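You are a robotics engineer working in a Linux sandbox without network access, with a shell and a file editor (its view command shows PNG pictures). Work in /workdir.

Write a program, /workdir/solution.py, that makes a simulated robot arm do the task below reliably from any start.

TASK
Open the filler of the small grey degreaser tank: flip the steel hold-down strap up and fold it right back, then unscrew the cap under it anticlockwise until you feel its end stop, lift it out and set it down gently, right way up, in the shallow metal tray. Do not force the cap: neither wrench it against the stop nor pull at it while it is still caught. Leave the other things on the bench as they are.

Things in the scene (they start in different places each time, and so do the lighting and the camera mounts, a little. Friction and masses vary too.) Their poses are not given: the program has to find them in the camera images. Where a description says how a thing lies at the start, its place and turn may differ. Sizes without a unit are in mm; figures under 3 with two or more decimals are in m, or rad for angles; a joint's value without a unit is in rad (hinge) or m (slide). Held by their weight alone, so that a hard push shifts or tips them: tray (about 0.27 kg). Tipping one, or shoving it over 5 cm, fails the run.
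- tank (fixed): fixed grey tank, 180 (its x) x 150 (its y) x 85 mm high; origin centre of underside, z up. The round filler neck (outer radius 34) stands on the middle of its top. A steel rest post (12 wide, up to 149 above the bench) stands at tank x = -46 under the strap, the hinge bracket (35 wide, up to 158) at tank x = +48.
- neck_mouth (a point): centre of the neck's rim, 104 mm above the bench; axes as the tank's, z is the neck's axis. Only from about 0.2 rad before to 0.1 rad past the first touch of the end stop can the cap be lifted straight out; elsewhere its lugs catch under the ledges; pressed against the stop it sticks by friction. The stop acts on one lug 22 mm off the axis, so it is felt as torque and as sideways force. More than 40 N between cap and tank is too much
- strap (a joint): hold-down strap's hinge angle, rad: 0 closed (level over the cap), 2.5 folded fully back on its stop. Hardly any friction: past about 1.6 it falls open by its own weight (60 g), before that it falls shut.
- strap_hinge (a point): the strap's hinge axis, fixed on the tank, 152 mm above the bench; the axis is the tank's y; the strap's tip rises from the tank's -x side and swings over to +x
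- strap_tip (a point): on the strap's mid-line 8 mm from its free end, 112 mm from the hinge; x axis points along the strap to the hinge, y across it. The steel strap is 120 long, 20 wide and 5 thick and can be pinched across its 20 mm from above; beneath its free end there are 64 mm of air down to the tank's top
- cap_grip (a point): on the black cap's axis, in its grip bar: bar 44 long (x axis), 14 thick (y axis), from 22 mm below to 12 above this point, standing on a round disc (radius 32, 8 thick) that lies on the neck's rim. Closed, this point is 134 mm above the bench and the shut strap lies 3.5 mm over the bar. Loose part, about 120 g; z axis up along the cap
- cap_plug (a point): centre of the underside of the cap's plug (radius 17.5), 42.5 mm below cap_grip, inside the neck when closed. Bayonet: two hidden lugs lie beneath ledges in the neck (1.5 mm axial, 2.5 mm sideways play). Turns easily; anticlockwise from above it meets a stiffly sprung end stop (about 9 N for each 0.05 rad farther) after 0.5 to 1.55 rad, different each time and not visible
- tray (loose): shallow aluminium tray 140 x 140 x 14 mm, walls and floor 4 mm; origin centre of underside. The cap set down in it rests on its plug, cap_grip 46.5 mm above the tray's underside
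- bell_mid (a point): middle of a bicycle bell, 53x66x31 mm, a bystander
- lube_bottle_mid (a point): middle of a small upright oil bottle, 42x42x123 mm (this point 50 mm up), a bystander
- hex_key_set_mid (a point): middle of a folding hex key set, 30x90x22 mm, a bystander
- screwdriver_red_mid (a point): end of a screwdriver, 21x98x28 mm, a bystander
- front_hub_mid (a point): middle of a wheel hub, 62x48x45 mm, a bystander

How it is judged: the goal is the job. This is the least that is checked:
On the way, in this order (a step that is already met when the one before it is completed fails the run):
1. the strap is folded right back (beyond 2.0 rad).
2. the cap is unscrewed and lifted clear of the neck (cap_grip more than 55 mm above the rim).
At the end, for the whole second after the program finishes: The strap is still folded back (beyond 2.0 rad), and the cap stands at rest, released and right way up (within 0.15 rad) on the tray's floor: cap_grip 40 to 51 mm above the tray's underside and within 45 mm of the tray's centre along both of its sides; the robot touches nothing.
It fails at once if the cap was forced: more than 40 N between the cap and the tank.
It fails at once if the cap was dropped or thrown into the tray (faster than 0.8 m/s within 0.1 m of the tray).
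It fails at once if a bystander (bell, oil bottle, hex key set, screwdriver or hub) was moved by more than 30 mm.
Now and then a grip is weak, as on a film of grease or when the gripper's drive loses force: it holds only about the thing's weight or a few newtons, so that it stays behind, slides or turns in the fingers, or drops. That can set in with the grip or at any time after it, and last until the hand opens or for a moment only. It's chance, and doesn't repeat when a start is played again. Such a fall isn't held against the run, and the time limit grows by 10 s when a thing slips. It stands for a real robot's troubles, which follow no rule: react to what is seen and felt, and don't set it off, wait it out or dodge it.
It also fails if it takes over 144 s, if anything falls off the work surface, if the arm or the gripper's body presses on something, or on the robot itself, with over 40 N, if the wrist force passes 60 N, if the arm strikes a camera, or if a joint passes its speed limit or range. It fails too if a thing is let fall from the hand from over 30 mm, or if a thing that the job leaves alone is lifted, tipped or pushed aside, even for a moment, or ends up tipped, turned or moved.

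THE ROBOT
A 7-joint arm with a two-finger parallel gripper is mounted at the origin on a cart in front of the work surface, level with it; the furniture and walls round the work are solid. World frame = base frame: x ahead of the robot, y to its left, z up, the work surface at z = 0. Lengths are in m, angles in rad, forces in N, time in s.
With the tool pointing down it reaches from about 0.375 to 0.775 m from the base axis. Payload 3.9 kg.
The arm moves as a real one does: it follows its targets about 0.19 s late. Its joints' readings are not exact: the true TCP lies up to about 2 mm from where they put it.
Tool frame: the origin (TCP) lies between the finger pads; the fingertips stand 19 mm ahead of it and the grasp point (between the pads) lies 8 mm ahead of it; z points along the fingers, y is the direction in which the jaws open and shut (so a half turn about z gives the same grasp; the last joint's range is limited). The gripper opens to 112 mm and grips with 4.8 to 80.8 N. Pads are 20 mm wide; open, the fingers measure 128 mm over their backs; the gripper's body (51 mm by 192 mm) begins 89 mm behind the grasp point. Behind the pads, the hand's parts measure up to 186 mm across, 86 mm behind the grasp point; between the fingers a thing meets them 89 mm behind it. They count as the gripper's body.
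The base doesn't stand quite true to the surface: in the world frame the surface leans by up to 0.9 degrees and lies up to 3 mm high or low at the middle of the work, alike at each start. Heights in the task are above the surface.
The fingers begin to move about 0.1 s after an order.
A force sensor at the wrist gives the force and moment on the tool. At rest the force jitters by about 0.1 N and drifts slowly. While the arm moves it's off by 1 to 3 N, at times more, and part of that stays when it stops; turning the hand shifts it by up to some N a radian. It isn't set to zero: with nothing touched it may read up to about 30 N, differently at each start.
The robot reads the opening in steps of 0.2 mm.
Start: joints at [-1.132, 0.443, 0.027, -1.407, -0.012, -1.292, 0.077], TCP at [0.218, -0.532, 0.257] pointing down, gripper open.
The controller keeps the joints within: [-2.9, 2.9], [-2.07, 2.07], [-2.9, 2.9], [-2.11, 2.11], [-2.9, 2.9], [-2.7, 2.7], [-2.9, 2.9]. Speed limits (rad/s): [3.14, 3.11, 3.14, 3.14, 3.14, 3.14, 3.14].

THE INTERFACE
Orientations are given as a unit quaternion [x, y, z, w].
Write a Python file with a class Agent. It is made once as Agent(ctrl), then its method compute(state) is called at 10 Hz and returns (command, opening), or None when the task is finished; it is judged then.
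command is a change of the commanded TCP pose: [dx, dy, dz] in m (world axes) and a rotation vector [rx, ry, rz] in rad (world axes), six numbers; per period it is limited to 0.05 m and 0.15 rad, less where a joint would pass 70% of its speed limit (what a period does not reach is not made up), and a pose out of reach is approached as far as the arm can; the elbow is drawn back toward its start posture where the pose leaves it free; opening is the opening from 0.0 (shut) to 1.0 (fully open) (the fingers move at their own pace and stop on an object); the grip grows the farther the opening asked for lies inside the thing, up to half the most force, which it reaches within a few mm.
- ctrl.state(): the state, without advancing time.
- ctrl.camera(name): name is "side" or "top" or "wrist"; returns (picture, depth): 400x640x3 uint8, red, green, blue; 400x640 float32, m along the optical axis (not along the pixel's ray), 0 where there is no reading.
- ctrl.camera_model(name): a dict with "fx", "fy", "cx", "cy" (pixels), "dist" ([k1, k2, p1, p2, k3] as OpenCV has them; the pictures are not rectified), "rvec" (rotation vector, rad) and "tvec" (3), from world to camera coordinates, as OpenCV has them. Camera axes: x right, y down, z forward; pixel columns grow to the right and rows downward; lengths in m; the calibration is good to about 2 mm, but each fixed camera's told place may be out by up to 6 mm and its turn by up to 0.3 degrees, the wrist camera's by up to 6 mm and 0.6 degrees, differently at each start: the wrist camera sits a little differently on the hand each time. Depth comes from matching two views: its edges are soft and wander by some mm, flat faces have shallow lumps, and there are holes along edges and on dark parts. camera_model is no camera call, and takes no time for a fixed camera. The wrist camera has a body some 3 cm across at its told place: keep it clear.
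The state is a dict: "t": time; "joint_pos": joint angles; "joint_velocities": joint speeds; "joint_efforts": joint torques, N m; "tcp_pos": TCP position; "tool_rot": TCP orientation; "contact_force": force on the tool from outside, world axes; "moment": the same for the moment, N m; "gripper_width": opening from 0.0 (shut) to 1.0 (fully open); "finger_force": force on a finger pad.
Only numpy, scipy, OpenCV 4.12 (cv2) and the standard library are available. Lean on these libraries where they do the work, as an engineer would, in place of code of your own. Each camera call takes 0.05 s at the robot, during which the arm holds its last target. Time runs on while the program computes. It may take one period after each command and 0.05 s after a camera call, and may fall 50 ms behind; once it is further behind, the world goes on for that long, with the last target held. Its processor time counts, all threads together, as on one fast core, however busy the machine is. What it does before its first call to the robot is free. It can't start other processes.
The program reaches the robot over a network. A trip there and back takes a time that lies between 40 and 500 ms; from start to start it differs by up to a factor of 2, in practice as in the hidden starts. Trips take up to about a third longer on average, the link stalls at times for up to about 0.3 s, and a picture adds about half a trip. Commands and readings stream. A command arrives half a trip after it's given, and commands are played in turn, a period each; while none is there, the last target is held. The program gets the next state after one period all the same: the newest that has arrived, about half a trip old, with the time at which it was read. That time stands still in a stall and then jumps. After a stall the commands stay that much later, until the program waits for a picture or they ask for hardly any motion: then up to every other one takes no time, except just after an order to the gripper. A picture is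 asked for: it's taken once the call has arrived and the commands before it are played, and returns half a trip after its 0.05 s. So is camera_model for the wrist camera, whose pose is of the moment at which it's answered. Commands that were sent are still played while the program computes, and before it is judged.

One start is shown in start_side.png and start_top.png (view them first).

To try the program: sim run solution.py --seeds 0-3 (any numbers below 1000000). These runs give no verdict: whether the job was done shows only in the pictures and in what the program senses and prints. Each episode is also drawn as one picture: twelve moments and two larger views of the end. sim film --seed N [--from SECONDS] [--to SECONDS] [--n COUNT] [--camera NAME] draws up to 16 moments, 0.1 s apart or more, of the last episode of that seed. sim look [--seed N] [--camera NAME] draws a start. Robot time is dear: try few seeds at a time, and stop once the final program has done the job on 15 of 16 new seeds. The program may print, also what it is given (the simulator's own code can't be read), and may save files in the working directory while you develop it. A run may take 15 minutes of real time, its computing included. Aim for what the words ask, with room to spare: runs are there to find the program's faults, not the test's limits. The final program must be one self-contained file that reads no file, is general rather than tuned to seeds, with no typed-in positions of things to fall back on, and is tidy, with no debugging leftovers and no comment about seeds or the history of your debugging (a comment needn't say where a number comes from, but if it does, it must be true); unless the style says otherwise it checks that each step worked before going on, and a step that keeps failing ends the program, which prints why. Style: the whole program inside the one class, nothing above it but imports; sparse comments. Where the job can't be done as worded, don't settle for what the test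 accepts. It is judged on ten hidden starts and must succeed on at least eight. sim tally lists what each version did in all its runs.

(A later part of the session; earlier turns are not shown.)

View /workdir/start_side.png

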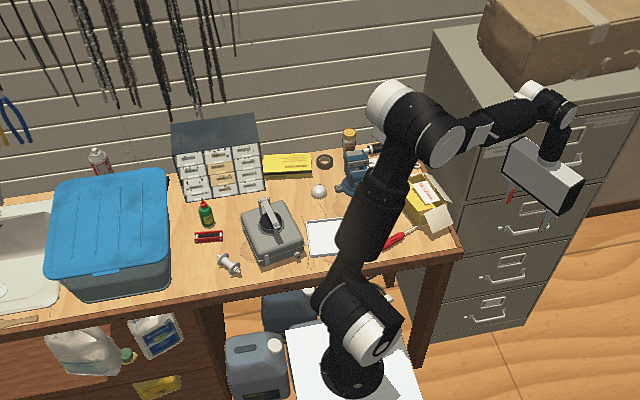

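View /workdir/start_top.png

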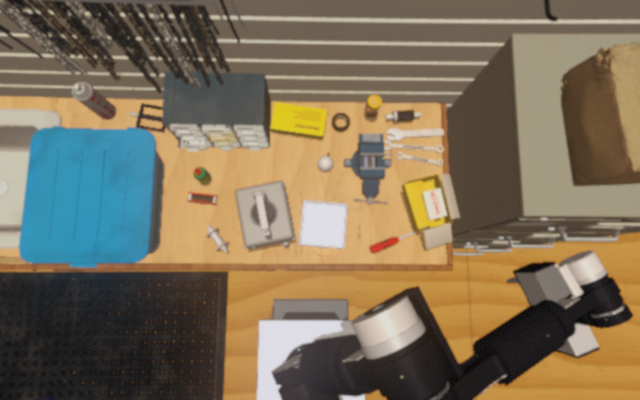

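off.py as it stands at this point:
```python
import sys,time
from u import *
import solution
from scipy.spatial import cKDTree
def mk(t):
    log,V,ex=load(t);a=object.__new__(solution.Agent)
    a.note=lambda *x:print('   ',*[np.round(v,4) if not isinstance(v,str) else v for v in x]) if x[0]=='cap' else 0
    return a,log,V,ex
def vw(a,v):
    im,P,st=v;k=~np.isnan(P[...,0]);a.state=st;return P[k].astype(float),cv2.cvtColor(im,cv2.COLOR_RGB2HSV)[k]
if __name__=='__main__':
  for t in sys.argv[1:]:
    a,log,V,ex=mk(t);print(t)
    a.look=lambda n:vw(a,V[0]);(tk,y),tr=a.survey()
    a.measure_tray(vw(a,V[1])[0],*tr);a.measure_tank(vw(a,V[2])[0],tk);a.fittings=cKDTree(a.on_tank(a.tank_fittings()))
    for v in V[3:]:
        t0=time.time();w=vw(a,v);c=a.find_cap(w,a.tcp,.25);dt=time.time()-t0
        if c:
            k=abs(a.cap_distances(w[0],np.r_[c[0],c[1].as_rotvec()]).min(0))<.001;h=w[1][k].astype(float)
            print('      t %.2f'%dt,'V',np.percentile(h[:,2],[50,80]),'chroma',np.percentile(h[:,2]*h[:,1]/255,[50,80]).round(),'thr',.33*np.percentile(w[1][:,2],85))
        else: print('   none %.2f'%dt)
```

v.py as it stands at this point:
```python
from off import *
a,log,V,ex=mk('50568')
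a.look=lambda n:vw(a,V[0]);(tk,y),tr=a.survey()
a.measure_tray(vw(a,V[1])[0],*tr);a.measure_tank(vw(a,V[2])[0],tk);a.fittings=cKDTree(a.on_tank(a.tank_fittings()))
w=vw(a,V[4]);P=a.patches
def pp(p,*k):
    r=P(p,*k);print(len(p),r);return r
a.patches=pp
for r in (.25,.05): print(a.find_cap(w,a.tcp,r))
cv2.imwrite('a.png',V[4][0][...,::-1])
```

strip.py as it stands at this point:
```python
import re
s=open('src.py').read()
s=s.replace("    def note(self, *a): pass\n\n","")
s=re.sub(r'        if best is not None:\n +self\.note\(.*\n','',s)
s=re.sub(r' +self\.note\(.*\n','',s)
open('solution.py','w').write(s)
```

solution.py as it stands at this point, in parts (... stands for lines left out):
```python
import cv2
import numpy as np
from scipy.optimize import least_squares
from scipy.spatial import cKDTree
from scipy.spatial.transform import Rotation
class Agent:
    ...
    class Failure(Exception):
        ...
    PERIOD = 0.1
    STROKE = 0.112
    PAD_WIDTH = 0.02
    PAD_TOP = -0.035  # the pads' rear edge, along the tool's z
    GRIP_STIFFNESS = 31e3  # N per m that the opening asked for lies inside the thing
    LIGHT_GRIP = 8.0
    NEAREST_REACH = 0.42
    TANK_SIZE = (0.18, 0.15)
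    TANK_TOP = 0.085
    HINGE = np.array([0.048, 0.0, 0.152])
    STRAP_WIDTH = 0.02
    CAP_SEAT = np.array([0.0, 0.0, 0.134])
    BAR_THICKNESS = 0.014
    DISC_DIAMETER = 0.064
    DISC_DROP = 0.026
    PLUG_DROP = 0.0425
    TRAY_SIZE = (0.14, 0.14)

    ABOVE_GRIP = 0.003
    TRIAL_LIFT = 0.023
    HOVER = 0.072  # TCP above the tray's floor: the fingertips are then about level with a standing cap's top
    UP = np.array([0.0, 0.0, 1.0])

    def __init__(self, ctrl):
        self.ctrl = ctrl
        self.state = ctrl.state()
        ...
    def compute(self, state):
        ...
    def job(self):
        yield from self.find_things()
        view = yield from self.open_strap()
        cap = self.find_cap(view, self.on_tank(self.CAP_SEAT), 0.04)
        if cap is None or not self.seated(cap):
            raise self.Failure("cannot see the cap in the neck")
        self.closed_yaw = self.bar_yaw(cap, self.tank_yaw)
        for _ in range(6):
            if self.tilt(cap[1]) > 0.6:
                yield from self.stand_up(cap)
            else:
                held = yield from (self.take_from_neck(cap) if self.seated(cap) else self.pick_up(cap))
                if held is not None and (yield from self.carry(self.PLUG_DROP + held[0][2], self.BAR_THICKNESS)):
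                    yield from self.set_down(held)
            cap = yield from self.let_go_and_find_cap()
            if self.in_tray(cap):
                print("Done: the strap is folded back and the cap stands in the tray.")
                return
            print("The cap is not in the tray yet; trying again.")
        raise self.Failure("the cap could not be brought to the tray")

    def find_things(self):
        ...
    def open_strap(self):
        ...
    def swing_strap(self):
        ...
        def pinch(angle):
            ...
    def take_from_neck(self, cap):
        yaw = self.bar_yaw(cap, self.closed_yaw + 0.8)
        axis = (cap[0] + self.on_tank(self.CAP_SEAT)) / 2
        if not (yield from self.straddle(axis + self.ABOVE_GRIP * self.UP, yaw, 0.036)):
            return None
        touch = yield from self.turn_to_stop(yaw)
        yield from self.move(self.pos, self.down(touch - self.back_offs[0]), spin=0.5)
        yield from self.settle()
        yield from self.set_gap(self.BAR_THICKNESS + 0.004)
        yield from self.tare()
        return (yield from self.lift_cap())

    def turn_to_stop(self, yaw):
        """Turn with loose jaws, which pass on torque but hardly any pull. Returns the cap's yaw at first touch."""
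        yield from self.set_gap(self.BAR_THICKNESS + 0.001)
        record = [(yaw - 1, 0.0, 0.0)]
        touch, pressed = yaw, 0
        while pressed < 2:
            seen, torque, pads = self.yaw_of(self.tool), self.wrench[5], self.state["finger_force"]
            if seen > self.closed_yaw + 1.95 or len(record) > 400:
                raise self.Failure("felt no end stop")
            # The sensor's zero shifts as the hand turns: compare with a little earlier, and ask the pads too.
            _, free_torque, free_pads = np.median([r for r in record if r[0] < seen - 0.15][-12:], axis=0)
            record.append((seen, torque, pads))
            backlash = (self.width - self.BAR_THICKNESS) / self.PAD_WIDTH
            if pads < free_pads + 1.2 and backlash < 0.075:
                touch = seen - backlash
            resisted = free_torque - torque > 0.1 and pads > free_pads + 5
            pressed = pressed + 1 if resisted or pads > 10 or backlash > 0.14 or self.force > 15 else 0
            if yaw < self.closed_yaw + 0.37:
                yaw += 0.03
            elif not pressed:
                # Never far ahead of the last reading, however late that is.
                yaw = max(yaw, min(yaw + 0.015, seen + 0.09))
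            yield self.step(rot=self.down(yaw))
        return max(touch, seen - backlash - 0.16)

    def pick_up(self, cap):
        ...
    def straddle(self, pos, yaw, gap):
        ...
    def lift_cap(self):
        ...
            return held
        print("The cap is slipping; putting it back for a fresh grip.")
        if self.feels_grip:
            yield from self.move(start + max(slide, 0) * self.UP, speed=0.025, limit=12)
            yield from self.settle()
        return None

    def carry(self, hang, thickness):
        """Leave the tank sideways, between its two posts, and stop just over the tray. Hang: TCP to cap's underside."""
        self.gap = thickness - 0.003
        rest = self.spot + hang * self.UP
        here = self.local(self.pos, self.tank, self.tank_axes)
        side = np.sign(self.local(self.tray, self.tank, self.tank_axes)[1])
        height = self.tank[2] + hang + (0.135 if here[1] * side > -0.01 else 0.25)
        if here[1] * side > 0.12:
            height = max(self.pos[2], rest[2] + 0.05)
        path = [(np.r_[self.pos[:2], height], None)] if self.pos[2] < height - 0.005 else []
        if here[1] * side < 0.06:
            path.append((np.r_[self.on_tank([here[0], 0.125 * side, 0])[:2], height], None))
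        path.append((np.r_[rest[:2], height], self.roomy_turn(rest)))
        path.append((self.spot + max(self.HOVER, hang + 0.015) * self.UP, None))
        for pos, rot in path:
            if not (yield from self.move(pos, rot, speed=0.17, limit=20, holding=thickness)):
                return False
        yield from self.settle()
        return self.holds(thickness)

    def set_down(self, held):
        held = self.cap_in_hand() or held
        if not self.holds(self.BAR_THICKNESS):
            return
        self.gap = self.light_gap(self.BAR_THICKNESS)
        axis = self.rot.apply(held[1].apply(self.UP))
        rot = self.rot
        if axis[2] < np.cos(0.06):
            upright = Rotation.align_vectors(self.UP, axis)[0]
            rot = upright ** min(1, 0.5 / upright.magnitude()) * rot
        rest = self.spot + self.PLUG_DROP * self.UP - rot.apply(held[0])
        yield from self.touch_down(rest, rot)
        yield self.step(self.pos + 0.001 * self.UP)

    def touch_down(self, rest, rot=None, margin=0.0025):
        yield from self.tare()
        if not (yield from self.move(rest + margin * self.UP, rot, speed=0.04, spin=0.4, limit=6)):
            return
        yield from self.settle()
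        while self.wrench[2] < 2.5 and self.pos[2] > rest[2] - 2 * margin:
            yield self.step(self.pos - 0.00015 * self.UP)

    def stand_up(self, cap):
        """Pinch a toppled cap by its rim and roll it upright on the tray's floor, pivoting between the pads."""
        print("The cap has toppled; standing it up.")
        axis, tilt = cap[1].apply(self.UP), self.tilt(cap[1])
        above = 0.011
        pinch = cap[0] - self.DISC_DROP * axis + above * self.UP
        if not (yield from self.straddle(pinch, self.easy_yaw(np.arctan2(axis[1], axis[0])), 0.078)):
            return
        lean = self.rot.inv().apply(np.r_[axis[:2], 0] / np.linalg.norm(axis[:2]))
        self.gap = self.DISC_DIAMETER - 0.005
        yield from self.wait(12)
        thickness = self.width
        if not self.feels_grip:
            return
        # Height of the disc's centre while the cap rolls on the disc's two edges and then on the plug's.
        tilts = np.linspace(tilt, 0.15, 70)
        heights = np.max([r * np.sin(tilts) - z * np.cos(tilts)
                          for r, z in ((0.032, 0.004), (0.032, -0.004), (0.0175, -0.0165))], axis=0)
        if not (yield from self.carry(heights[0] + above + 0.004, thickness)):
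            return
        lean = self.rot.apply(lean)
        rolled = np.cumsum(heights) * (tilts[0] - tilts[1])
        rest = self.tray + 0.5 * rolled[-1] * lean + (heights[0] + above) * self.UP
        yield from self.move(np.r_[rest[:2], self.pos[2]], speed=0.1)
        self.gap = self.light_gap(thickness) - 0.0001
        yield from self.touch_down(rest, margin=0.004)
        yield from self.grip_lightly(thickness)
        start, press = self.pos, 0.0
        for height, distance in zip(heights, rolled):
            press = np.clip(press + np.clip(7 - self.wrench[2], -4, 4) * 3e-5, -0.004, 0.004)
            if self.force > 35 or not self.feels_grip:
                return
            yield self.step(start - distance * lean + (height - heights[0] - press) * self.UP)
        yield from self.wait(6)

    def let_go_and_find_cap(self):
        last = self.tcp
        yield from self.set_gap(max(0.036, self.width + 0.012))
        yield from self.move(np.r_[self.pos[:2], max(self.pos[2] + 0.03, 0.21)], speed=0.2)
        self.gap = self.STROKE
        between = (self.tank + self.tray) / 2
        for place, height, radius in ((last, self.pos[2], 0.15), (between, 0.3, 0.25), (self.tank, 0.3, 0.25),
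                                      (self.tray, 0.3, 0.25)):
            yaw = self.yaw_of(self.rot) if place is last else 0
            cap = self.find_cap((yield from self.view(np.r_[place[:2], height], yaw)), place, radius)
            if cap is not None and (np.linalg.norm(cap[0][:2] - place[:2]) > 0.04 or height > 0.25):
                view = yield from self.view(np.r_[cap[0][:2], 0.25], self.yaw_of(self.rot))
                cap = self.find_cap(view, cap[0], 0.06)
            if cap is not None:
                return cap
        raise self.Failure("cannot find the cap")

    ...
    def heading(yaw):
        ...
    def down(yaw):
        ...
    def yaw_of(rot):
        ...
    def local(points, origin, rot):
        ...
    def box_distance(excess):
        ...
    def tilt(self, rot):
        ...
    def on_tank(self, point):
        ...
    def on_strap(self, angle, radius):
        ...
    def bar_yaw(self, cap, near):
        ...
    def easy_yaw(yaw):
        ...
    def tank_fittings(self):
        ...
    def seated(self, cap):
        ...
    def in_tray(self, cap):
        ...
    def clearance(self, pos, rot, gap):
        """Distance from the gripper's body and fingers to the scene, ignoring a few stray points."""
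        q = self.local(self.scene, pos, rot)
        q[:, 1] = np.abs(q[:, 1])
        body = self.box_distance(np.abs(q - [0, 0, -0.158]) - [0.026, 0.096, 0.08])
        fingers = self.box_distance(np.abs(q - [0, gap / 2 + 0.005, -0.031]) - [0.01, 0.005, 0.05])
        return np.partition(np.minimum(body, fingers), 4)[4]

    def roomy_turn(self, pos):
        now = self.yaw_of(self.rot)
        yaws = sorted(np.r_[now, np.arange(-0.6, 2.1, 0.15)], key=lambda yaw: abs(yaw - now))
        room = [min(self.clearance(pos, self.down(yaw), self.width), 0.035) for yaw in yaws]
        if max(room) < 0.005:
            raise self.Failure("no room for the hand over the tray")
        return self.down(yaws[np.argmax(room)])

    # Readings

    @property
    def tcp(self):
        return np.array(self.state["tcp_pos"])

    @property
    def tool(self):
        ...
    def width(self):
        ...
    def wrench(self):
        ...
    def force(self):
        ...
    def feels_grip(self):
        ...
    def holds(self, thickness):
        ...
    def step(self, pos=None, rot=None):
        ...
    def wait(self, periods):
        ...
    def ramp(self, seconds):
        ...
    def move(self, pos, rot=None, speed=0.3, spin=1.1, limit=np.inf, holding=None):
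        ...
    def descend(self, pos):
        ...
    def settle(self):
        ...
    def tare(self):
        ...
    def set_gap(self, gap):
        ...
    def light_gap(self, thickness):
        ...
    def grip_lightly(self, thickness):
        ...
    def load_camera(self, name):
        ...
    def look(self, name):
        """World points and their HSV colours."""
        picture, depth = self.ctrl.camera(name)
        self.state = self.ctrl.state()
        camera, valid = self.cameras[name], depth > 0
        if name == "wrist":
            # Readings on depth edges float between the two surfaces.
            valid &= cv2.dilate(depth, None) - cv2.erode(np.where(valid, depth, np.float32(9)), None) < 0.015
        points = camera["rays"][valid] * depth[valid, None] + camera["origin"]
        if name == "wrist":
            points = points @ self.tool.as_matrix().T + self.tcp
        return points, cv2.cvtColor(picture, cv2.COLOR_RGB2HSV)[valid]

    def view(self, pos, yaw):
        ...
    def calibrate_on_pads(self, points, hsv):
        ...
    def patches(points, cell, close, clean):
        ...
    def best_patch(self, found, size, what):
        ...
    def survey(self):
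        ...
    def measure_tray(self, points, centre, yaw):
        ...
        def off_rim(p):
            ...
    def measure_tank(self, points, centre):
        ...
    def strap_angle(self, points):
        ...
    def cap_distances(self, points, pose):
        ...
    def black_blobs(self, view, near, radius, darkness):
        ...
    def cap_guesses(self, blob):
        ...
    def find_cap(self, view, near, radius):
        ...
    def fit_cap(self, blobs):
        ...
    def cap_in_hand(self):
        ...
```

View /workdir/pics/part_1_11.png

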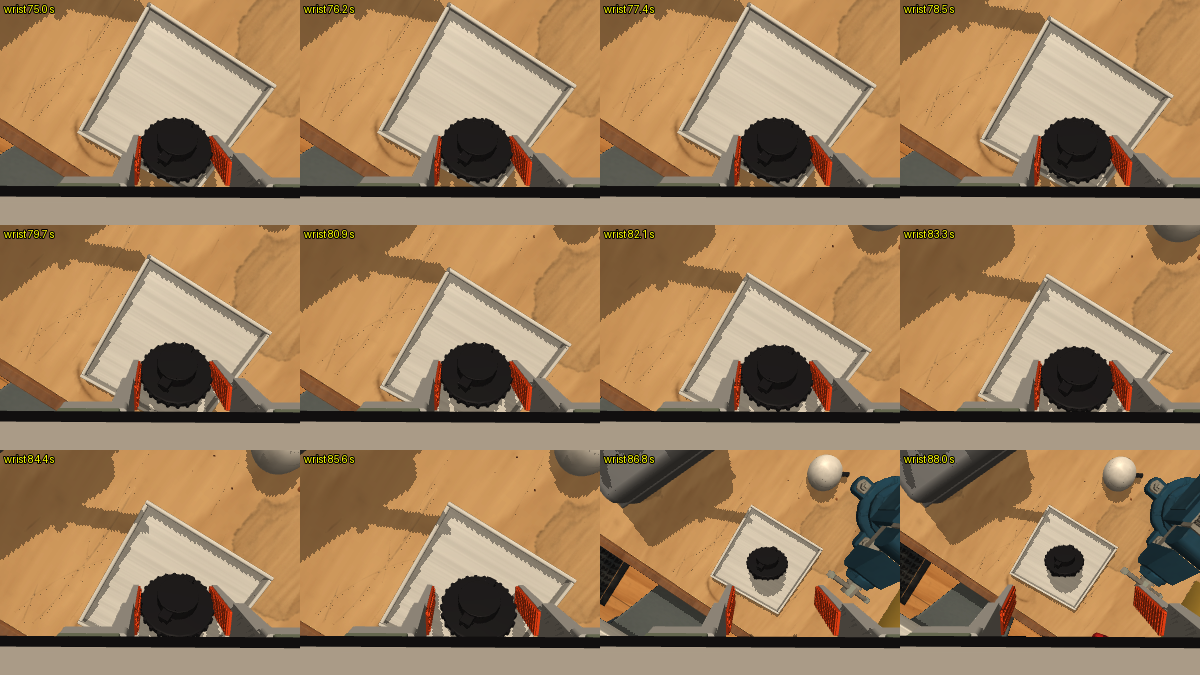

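```bash
cd /workdir; cat > v.py <<'E'
from off import *
import os
for f in sorted(glob.glob('logs/*')):
    t=os.path.basename(f)[:5];log,V,ex=load(t);a=object.__new__(solution.Agent)
    a.look=lambda n:vw(a,V[0]);(tk,y),tr=a.survey();a.measure_tank(vw(a,V[2])[0],tk);o=[]
    for v in V[3:6]:
        q=a.local(vw(a,v)[0],a.tank,a.tank_axes);d=a.yaw_of(a.tool)-a.tank_yaw
        h=q-a.HINGE;u=np.array([-np.cos(2.5),0,np.sin(2.5)]);n=np.array([-u[2],0,u[0]])
        k=(abs(h@n-.0025)<.002)&(h@u>.012)&(h@u<.035)&(abs(h[:,1])<.016)
        p=q[(abs(q[:,2]-.148)<.003)&(abs(q[:,0]+.046)<.008)&(abs(q[:,1])<.015)]
        if k.sum()>100 and len(p)>10:o.append('yaw %.2f strap y %.1f post %.1f %.1f'%(d,np.percentile(h[k,1],[3,97]).mean()*1e3,*np.percentile(p[:,:2],[5,95],axis=0).mean(0)*1e3))
    print(t,' | '.join(o))
E
python3 v.py
```

```text
05049 yaw 0.00 strap y 0.1 post -46.6 -0.5 | yaw 1.17 strap y 0.4 post -46.0 -0.1
19795 yaw 0.00 strap y 0.6 post -47.3 -0.3 | yaw 0.62 strap y 0.5 post -46.9 0.7 | yaw 0.62 strap y -0.3 post -46.5 -1.3
23502 yaw -0.00 strap y 1.2 post -46.2 0.6 | yaw 1.30 strap y 0.8 post -45.1 0.8 | yaw 1.30 strap y 0.5 post -44.6 0.1
29477 yaw -0.00 strap y 0.5 post -45.3 0.1 | yaw 1.19 strap y 0.8 post -45.1 0.5 | yaw 1.19 strap y 0.0 post -45.1 -0.2
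32205 yaw -0.00 strap y 0.9 post -46.3 0.3 | yaw 0.73 strap y 1.1 post -45.4 1.3 | yaw 0.73 strap y 0.7 post -45.5 0.8
35363 yaw -0.00 strap y -0.2 post -46.7 -0.1 | yaw 1.13 strap y -0.2 post -46.6 0.2
35411 yaw -0.00 strap y 0.4 post -46.3 -0.4 | yaw 0.84 strap y 0.2 post -46.3 -0.0
50568 yaw -0.00 strap y 0.3 post -47.2 0.3 | yaw 0.84 strap y 0.5 post -46.8 1.0
64028 yaw -0.00 strap y 0.5 post -46.8 0.7 | yaw 0.73 strap y 0.4 post -45.3 1.9
69092 yaw -0.00 strap y 0.5 post -46.0 -0.1 | yaw 1.19 strap y 0.0 post -45.9 -0.3
83262 yaw -0.01 strap y -0.4 post -46.2 0.2
92951 yaw -0.00 strap y -0.3 post -46.7 -0.4 | yaw 0.83 strap y -0.8 post -45.2 1.7 | yaw 0.83 strap y -0.5 post -46.5 -0.8
```

```bash
cd /workdir; python3 - <<'E'
s=open('src.py').read()
def rep(a,b):
    global s
    assert s.count(a)==1,(a,s.count(a)); s=s.replace(a,b)
def between(a,b,new):
    global s
    i=s.index(a);j=s.index(b,i);s=s[:i]+new+s[j:]
rep('''        axis = (cap[0] + self.on_tank(self.CAP_SEAT)) / 2
        if not (yield from self.straddle(axis + self.ABOVE_GRIP * self.UP, yaw, 0.036)):''','''        if not (yield from self.straddle(self.on_tank(self.CAP_SEAT) + self.ABOVE_GRIP * self.UP, yaw, 0.036)):''')
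rep("resisted = free_torque - torque > 0.1 and pads > free_pads + 5","resisted = free_torque - torque > 0.06 and pads > free_pads + 4")
rep("resisted or pads > 10 or","resisted or pads > 7.5 or")
rep("seen + 0.09)","seen + 0.075)")
rep('''                if held is not None and (yield from self.carry(self.PLUG_DROP + held[0][2], self.BAR_THICKNESS)):
                    yield from self.set_down(held)
''','''                if held is not None:
                    yield from self.put_in_tray(held)
''')
rep("def carry(self, hang, thickness):","def carry(self, hang, thickness, rot):")
rep("        rest = self.spot + hang * self.UP\n","")
rep("max(self.pos[2], rest[2] + 0.05)","max(self.pos[2], self.spot[2] + hang + 0.05)")
rep("(np.r_[rest[:2], height], self.roomy_turn(rest))","(np.r_[self.spot[:2], height], rot)")
rep('''        for pos, rot in path:
            if not (yield from self.move(pos, rot, speed''','''        for leg in path:
            if not (yield from self.move(*leg, speed''')
rep('''    def set_down(self, held):
''','''    def put_in_tray(self, held):
        hang = self.PLUG_DROP + held[0][2]
        turns = [self.rot] + [self.down(yaw) for yaw in np.arange(-0.6, 2.1, 0.15)]
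        if not (yield from self.carry(hang, self.BAR_THICKNESS, self.roomiest(self.spot + hang * self.UP, turns))):
            return
''')
between("    def roomy_turn(","    # Readings",
'''    def roomiest(self, pos, turns):
        """Of the hand's rotations with ample room at a place, or else the most, the one nearest the present."""
        turns = sorted(turns, key=lambda rot: abs(self.yaw_of(rot) - self.yaw_of(self.rot)))
        room = [min(self.clearance(pos, rot, self.width), 0.035) for rot in turns]
        self.note("room", room[0], max(room), self.yaw_of(turns[np.argmax(room)]))
        if max(room) < 0.005:
            raise self.Failure("no room for the hand over the tray")
        return turns[np.argmax(room)]

''')
rep('''"""Distance from the gripper's body and fingers to the scene''','''"""Distance from the gripper's body, fingers and camera to the scene''')
rep('''        q[:, 1] = np.abs(q[:, 1])
''','''        camera = np.linalg.norm(q - self.cameras["wrist"]["origin"], axis=1) - 0.025
        q[:, 1] = np.abs(q[:, 1])
''')
rep("np.minimum(body, fingers), 4)","np.min([body, fingers, camera], axis=0), 4)")
between("    def stand_up(","    def let_go_and",
'''    def stand_up(self, cap):
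        """Pinch a toppled cap by its rim, take it to the tray and tip the hand until the cap can be rolled upright."""
        print("The cap has toppled; standing it up.")
        axis, tilt = cap[1].apply(self.UP), self.tilt(cap[1])
        pinch = cap[0] - self.DISC_DROP * axis + self.RIM_DEPTH * self.UP
        if not (yield from self.straddle(pinch, self.easy_yaw(np.arctan2(axis[1], axis[0])), 0.078)):
            return
        self.gap = self.DISC_DIAMETER - 0.005
        yield from self.wait(12)
        thickness = self.width
        self.note("rim", thickness, self.state["finger_force"])
        if not self.feels_grip:
            return
        side = np.sign(self.rot.inv().apply(axis)[0])
        tip = np.clip(tilt - 1.3, 0, 0.75)
        pitch = Rotation.from_euler("y", side * tip)
        # The hand leans away from where the bar points; the arm cannot lean it toward the base.
        turns = [self.down(yaw) * pitch for yaw in np.arange(-2.0, 2.2, 0.15)
                 if side * self.heading(yaw) @ self.tray[:2] < 0.05]
        tipped = self.roomiest(self.tray + 0.035 * self.UP, turns)
        if (yield from self.carry(0.048, thickness, tipped * pitch.inv())):
            yield from self.roll_upright(tilt - tip, side * np.r_[self.heading(self.yaw_of(tipped)), 0], tipped)

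    def roll_upright(self, tilt, toward_bar, rot):
        """The cap rolls on the tray's floor, on its disc's edge and then its plug's, and pivots between the pads."""
        thickness = self.width
        tilts = np.linspace(tilt, 0.2, 45)
        heights = np.max([r * np.sin(tilts) - z * np.cos(tilts)
                          for r, z in ((0.032, 0.004), (0.032, -0.004), (0.0175, -0.0165))], axis=0)
        rolled = np.cumsum(heights) * (tilts[0] - tilts[1])
        rest = self.tray + 0.7 * rolled[-1] * toward_bar + heights[0] * self.UP - rot.apply(self.RIM_DEPTH * self.UP)
        yield from self.move(rest + 0.02 * self.UP, rot, speed=0.1, spin=0.7)
        yield from self.settle()
        self.gap = self.light_gap(thickness) - 0.0001
        yield from self.touch_down(rest, margin=0.004)
        yield from self.grip_lightly(thickness)
        self.note("roll", self.state["finger_force"])
        start = self.pos
        for height, distance in zip(heights, rolled):
            if self.force > 35 or not self.feels_grip:
                return
            yield self.step(start - distance * toward_bar + (height - heights[0]) * self.UP)
        yield from self.wait(6)

''')
rep("    TRIAL_LIFT =","    RIM_DEPTH = 0.011\n    TRIAL_LIFT =")
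open('src.py','w').write(s)
s=open('inj.txt').read().replace("hang,th)","hang,th,rot)");open('inj.txt','w').write(s)
import numpy as np
from scipy.spatial.transform import Rotation as R
for side in (1,-1):
    d=R.from_euler('xz',[np.pi,0.3]);ax=np.array([side*np.sin(2.2)*np.cos(.3),side*np.sin(2.2)*np.sin(.3),np.cos(2.2)]);at=d.inv().apply(ax)
    print(np.sign(at[0]),np.arccos((d*R.from_euler('y',side*.75)).apply(at)[2]))
E
```

```text
1.0 1.45
-1.0 1.45
```

```bash
cd /workdir; python3 strip.py; . ./inj.sh; inj 11-12 "dict(edge=0.073,x=-0.02)" | sed 's/np.float64//g'
```

```text
seed 11: ran (97.97 s, 2.42 s of it while the program computed)
  peaks (forces smoothed over 0.04 s; joint_speed as a share of its limit): {'wrist_N': 15.41, 'joint_speed': 0.29}
  printed:
    13.2 arc 0.02 7.7325
    19.5 release
    22.9 strap angle 2.4279
    22.9 cap ((1.0), [-0.0018, 0.0006, 0.1343], (0.018))
    27.9 turn
    40.7 stop 1.6907 1.5457 0.2163 6.7252 0.0152 [ 2.41   -4.49    1.9817 -1.2545 -0.6311 -0.1774]
    45.5 lift 0.014 11.3212
    49.1 cap ((0.99), [0.0, -0.0017, 0.1568], (0.013))
    49.1 held [-1.4517  0.253   3.3857] 6.9418
    49.1 room 0.035 0.035 0.9528
    INJECT edge
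    54.7 cap ((0.99), [-0.0359, -0.2061, 0.0138], (2.191)) ((0.99), [-0.0359, -0.2061, 0.0138], (2.191))
    59.1 cap ((0.94), [-0.0344, -0.2065, 0.0129], (2.191)) ((0.95), [-0.0343, -0.2066, 0.0129], (2.195))
    The cap is not in the tray yet; trying again.
    The cap has toppled; standing it up.
    68.9 rim 0.063 40.4
    68.9 room 0.0036 0.035 -1.7
    68.9 carry
    77.6 set down [ 0.4331 -0.093   0.0459]
    82.8 touch [ 0.     -0.0005  0.0018] [ 0.0231  0.8089  3.518  -0.3855  0.0652 -0.0093]
    85.5 roll 12.1809
    96.4 cap ((1.0), [0.0255, -0.2568, 0.0476], (0.01))
    Done: the strap is folded back and the cap stands in the tray.
    tag 23502
seed 12: stopped at 98.48 s: the arm or the gripper's body pressed on something with over 40 N (gripper body/arm wrist3 on bench_vice_c21) (98.48 s, 1.82 s of it while the program computed)
  peaks (forces smoothed over 0.04 s; joint_speed as a share of its limit): {'wrist_N': 39.83, 'joint_speed': 0.27}
  printed:
    15.0 arc 0.02 8.06
    21.3 release
    25.4 strap angle 2.4207
    25.4 cap ((1.0), [-0.0021, 0.0, 0.1342], (0.009))
    31.0 turn
    46.7 stop 1.5227 1.3768 0.1976 4.9011 0.0152 [ 2.1137 -6.4264  4.0412 -1.4009 -0.556  -0.8684]
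    51.3 lift 0.014 9.0092
    55.5 cap ((1.0), [-0.0006, -0.0009, 0.158], (0.007))
    55.5 held [-0.8177 -0.6144  2.1304] 9.0089
    55.5 room 0.035 0.035 0.8974
    INJECT edge
    62.0 cap ((0.94), [-0.0023, -0.157, 0.0168], (2.102)) ((0.95), [-0.0026, -0.1568, 0.0167], (2.109))
    66.3 cap ((0.95), [-0.0018, -0.1567, 0.0165], (2.099)) ((0.96), [-0.0017, -0.1568, 0.0166], (2.101))
    The cap is not in the tray yet; trying again.
    The cap has toppled; standing it up.
    76.9 rim 0.0637 2.5528
    76.9 room 0.001 0.035 -0.5
    76.9 carry
    85.1 set down [ 0.4232 -0.0099  0.0457]
    90.8 touch [ 0.0004 -0.0004  0.001 ] [0.0676 0.1188 2.6882 0.1836 0.4065 0.0243]
    93.5 roll 12.177
seed 11 drawn, picture: /workdir/pics/film_19_11.png
seed 12 drawn, picture: /workdir/pics/film_19_12.png
2 run
```

```bash
cd /workdir; sim film --seed 12 --from 92 --to 98.4 --n 4 --camera side;  sim film --seed 12 --from 92 --to 98.4 --n 4 --camera top; ls -t pics | head -3; python3 - <<'E'
import cv2,glob,os,numpy as np
f=sorted(glob.glob('pics/part*_12.png'));a=[cv2.imread(x) for x in f]+[cv2.imread('pics/film_19_12.png')[675:]];print([x.shape for x in a])
cv2.imwrite('a.png',np.vstack([cv2.resize(x,(1600,int(x.shape[0]*1600/x.shape[1]))) for x in a]))
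E
```

View /workdir/a.png

```text
picture: /workdir/pics/part_2_12.png
picture: /workdir/pics/part_3_12.png
part_3_12.png
part_2_12.png
film_19_12.png
[(900, 1200, 3), (900, 1200, 3), (450, 1200, 3)]
```

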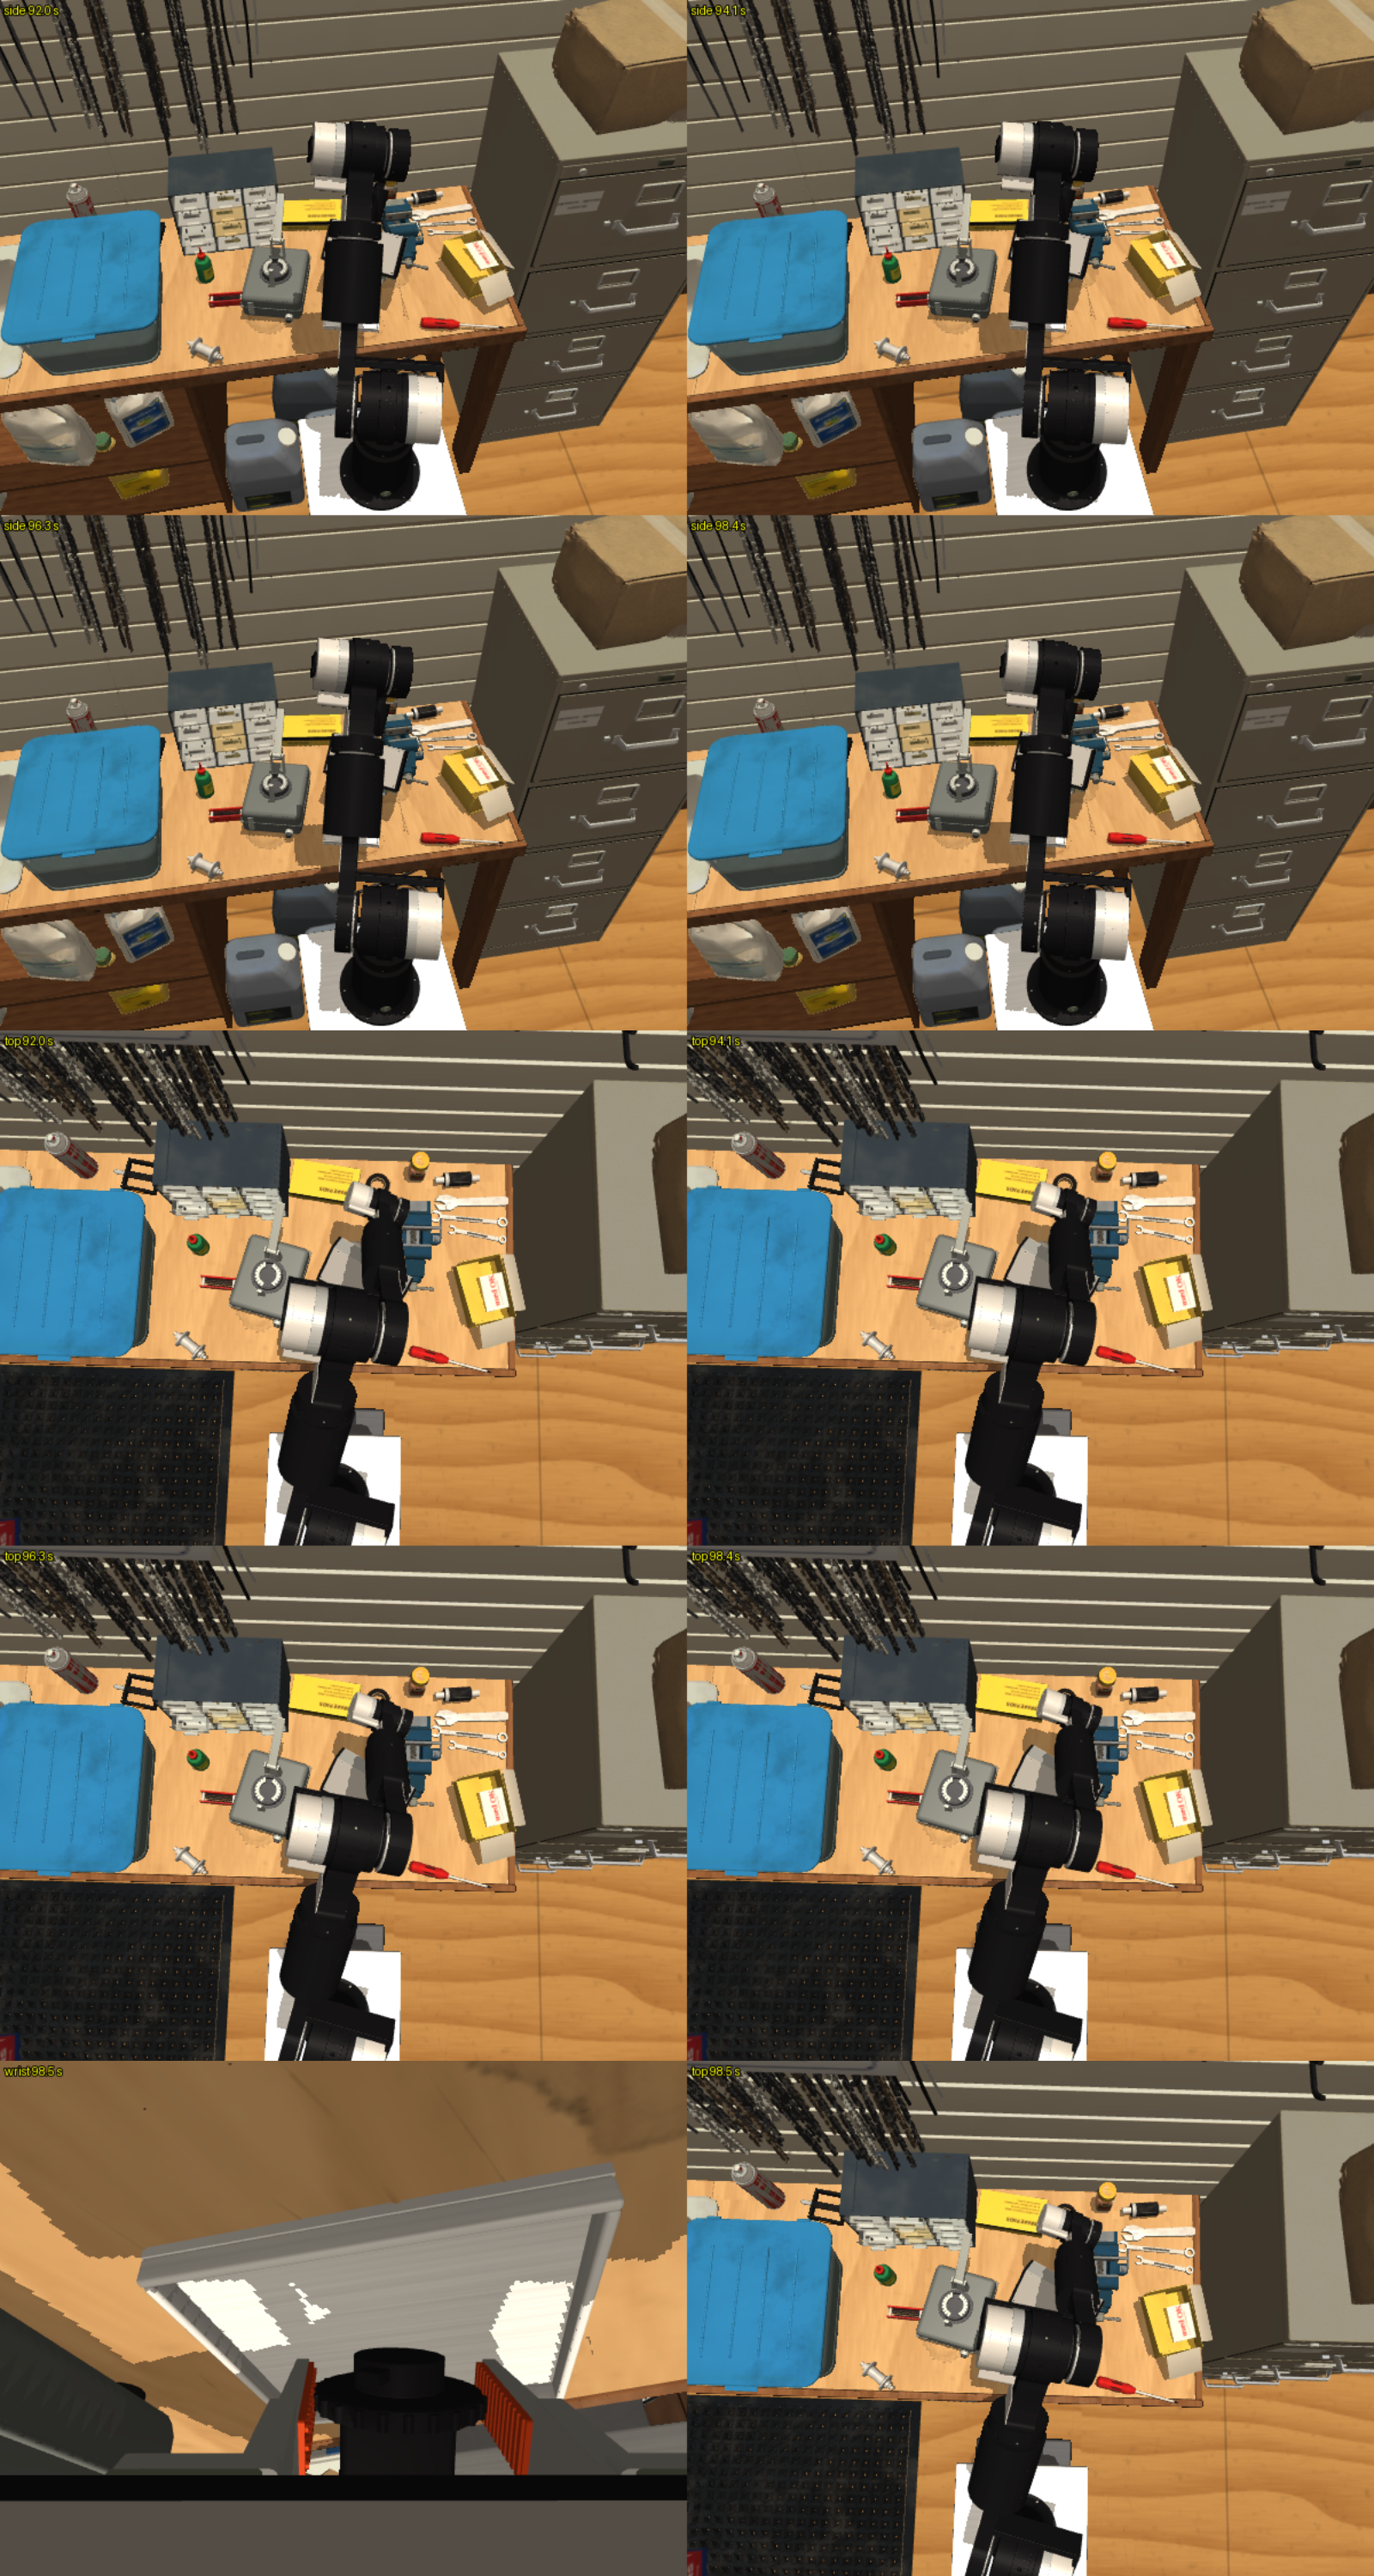

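```bash
cd /workdir; cat > v.py <<'E'
from off import *
ims=[]
for t in ('35363','50568'):
    log,V,ex=load(t);a=object.__new__(solution.Agent);a.cameras={'wrist':{'origin':np.array([.075,-.022,-.171])}}
    a.look=lambda n:vw(a,V[0]);(tk,y),tr=a.survey();top=a.scene
    w=vw(a,V[1])[0];w=w[(w[:,2]>.02)&(w[:,2]<.2)]
    rot=a.down(-.5)*R.from_euler('y',-.75);row=[]
    for sc in (top,w):
        a.scene=sc;print(t,[round(a.clearance(np.array(p),rot,.063),4) for p in ([.443,-.021,.041],[.458,-.029,.033])])
        s=sc[(abs(sc[:,1]+.17)<.07)&(abs(sc[:,0]-.58)<.14)];A=np.full((500,700,3),255,'u1')
        A[::50]=200;A[:,::50]=200
        for p in s: cv2.circle(A,(int((p[0]-.44)*2500),int((.2-p[2])*2500)),1,(int((p[1]+.24)/.14*255),0,0),-1)
        row.append(A)
    ims.append(np.hstack(row))
cv2.imwrite('a.png',np.vstack(ims))
E
python3 v.py
```

View /workdir/a.png

```text
35363 [np.float64(0.028), np.float64(0.0101)]
35363 [np.float64(0.0035), np.float64(-0.0142)]
50568 [np.float64(0.0311), np.float64(0.0156)]
50568 [np.float64(0.0031), np.float64(-0.0146)]
```

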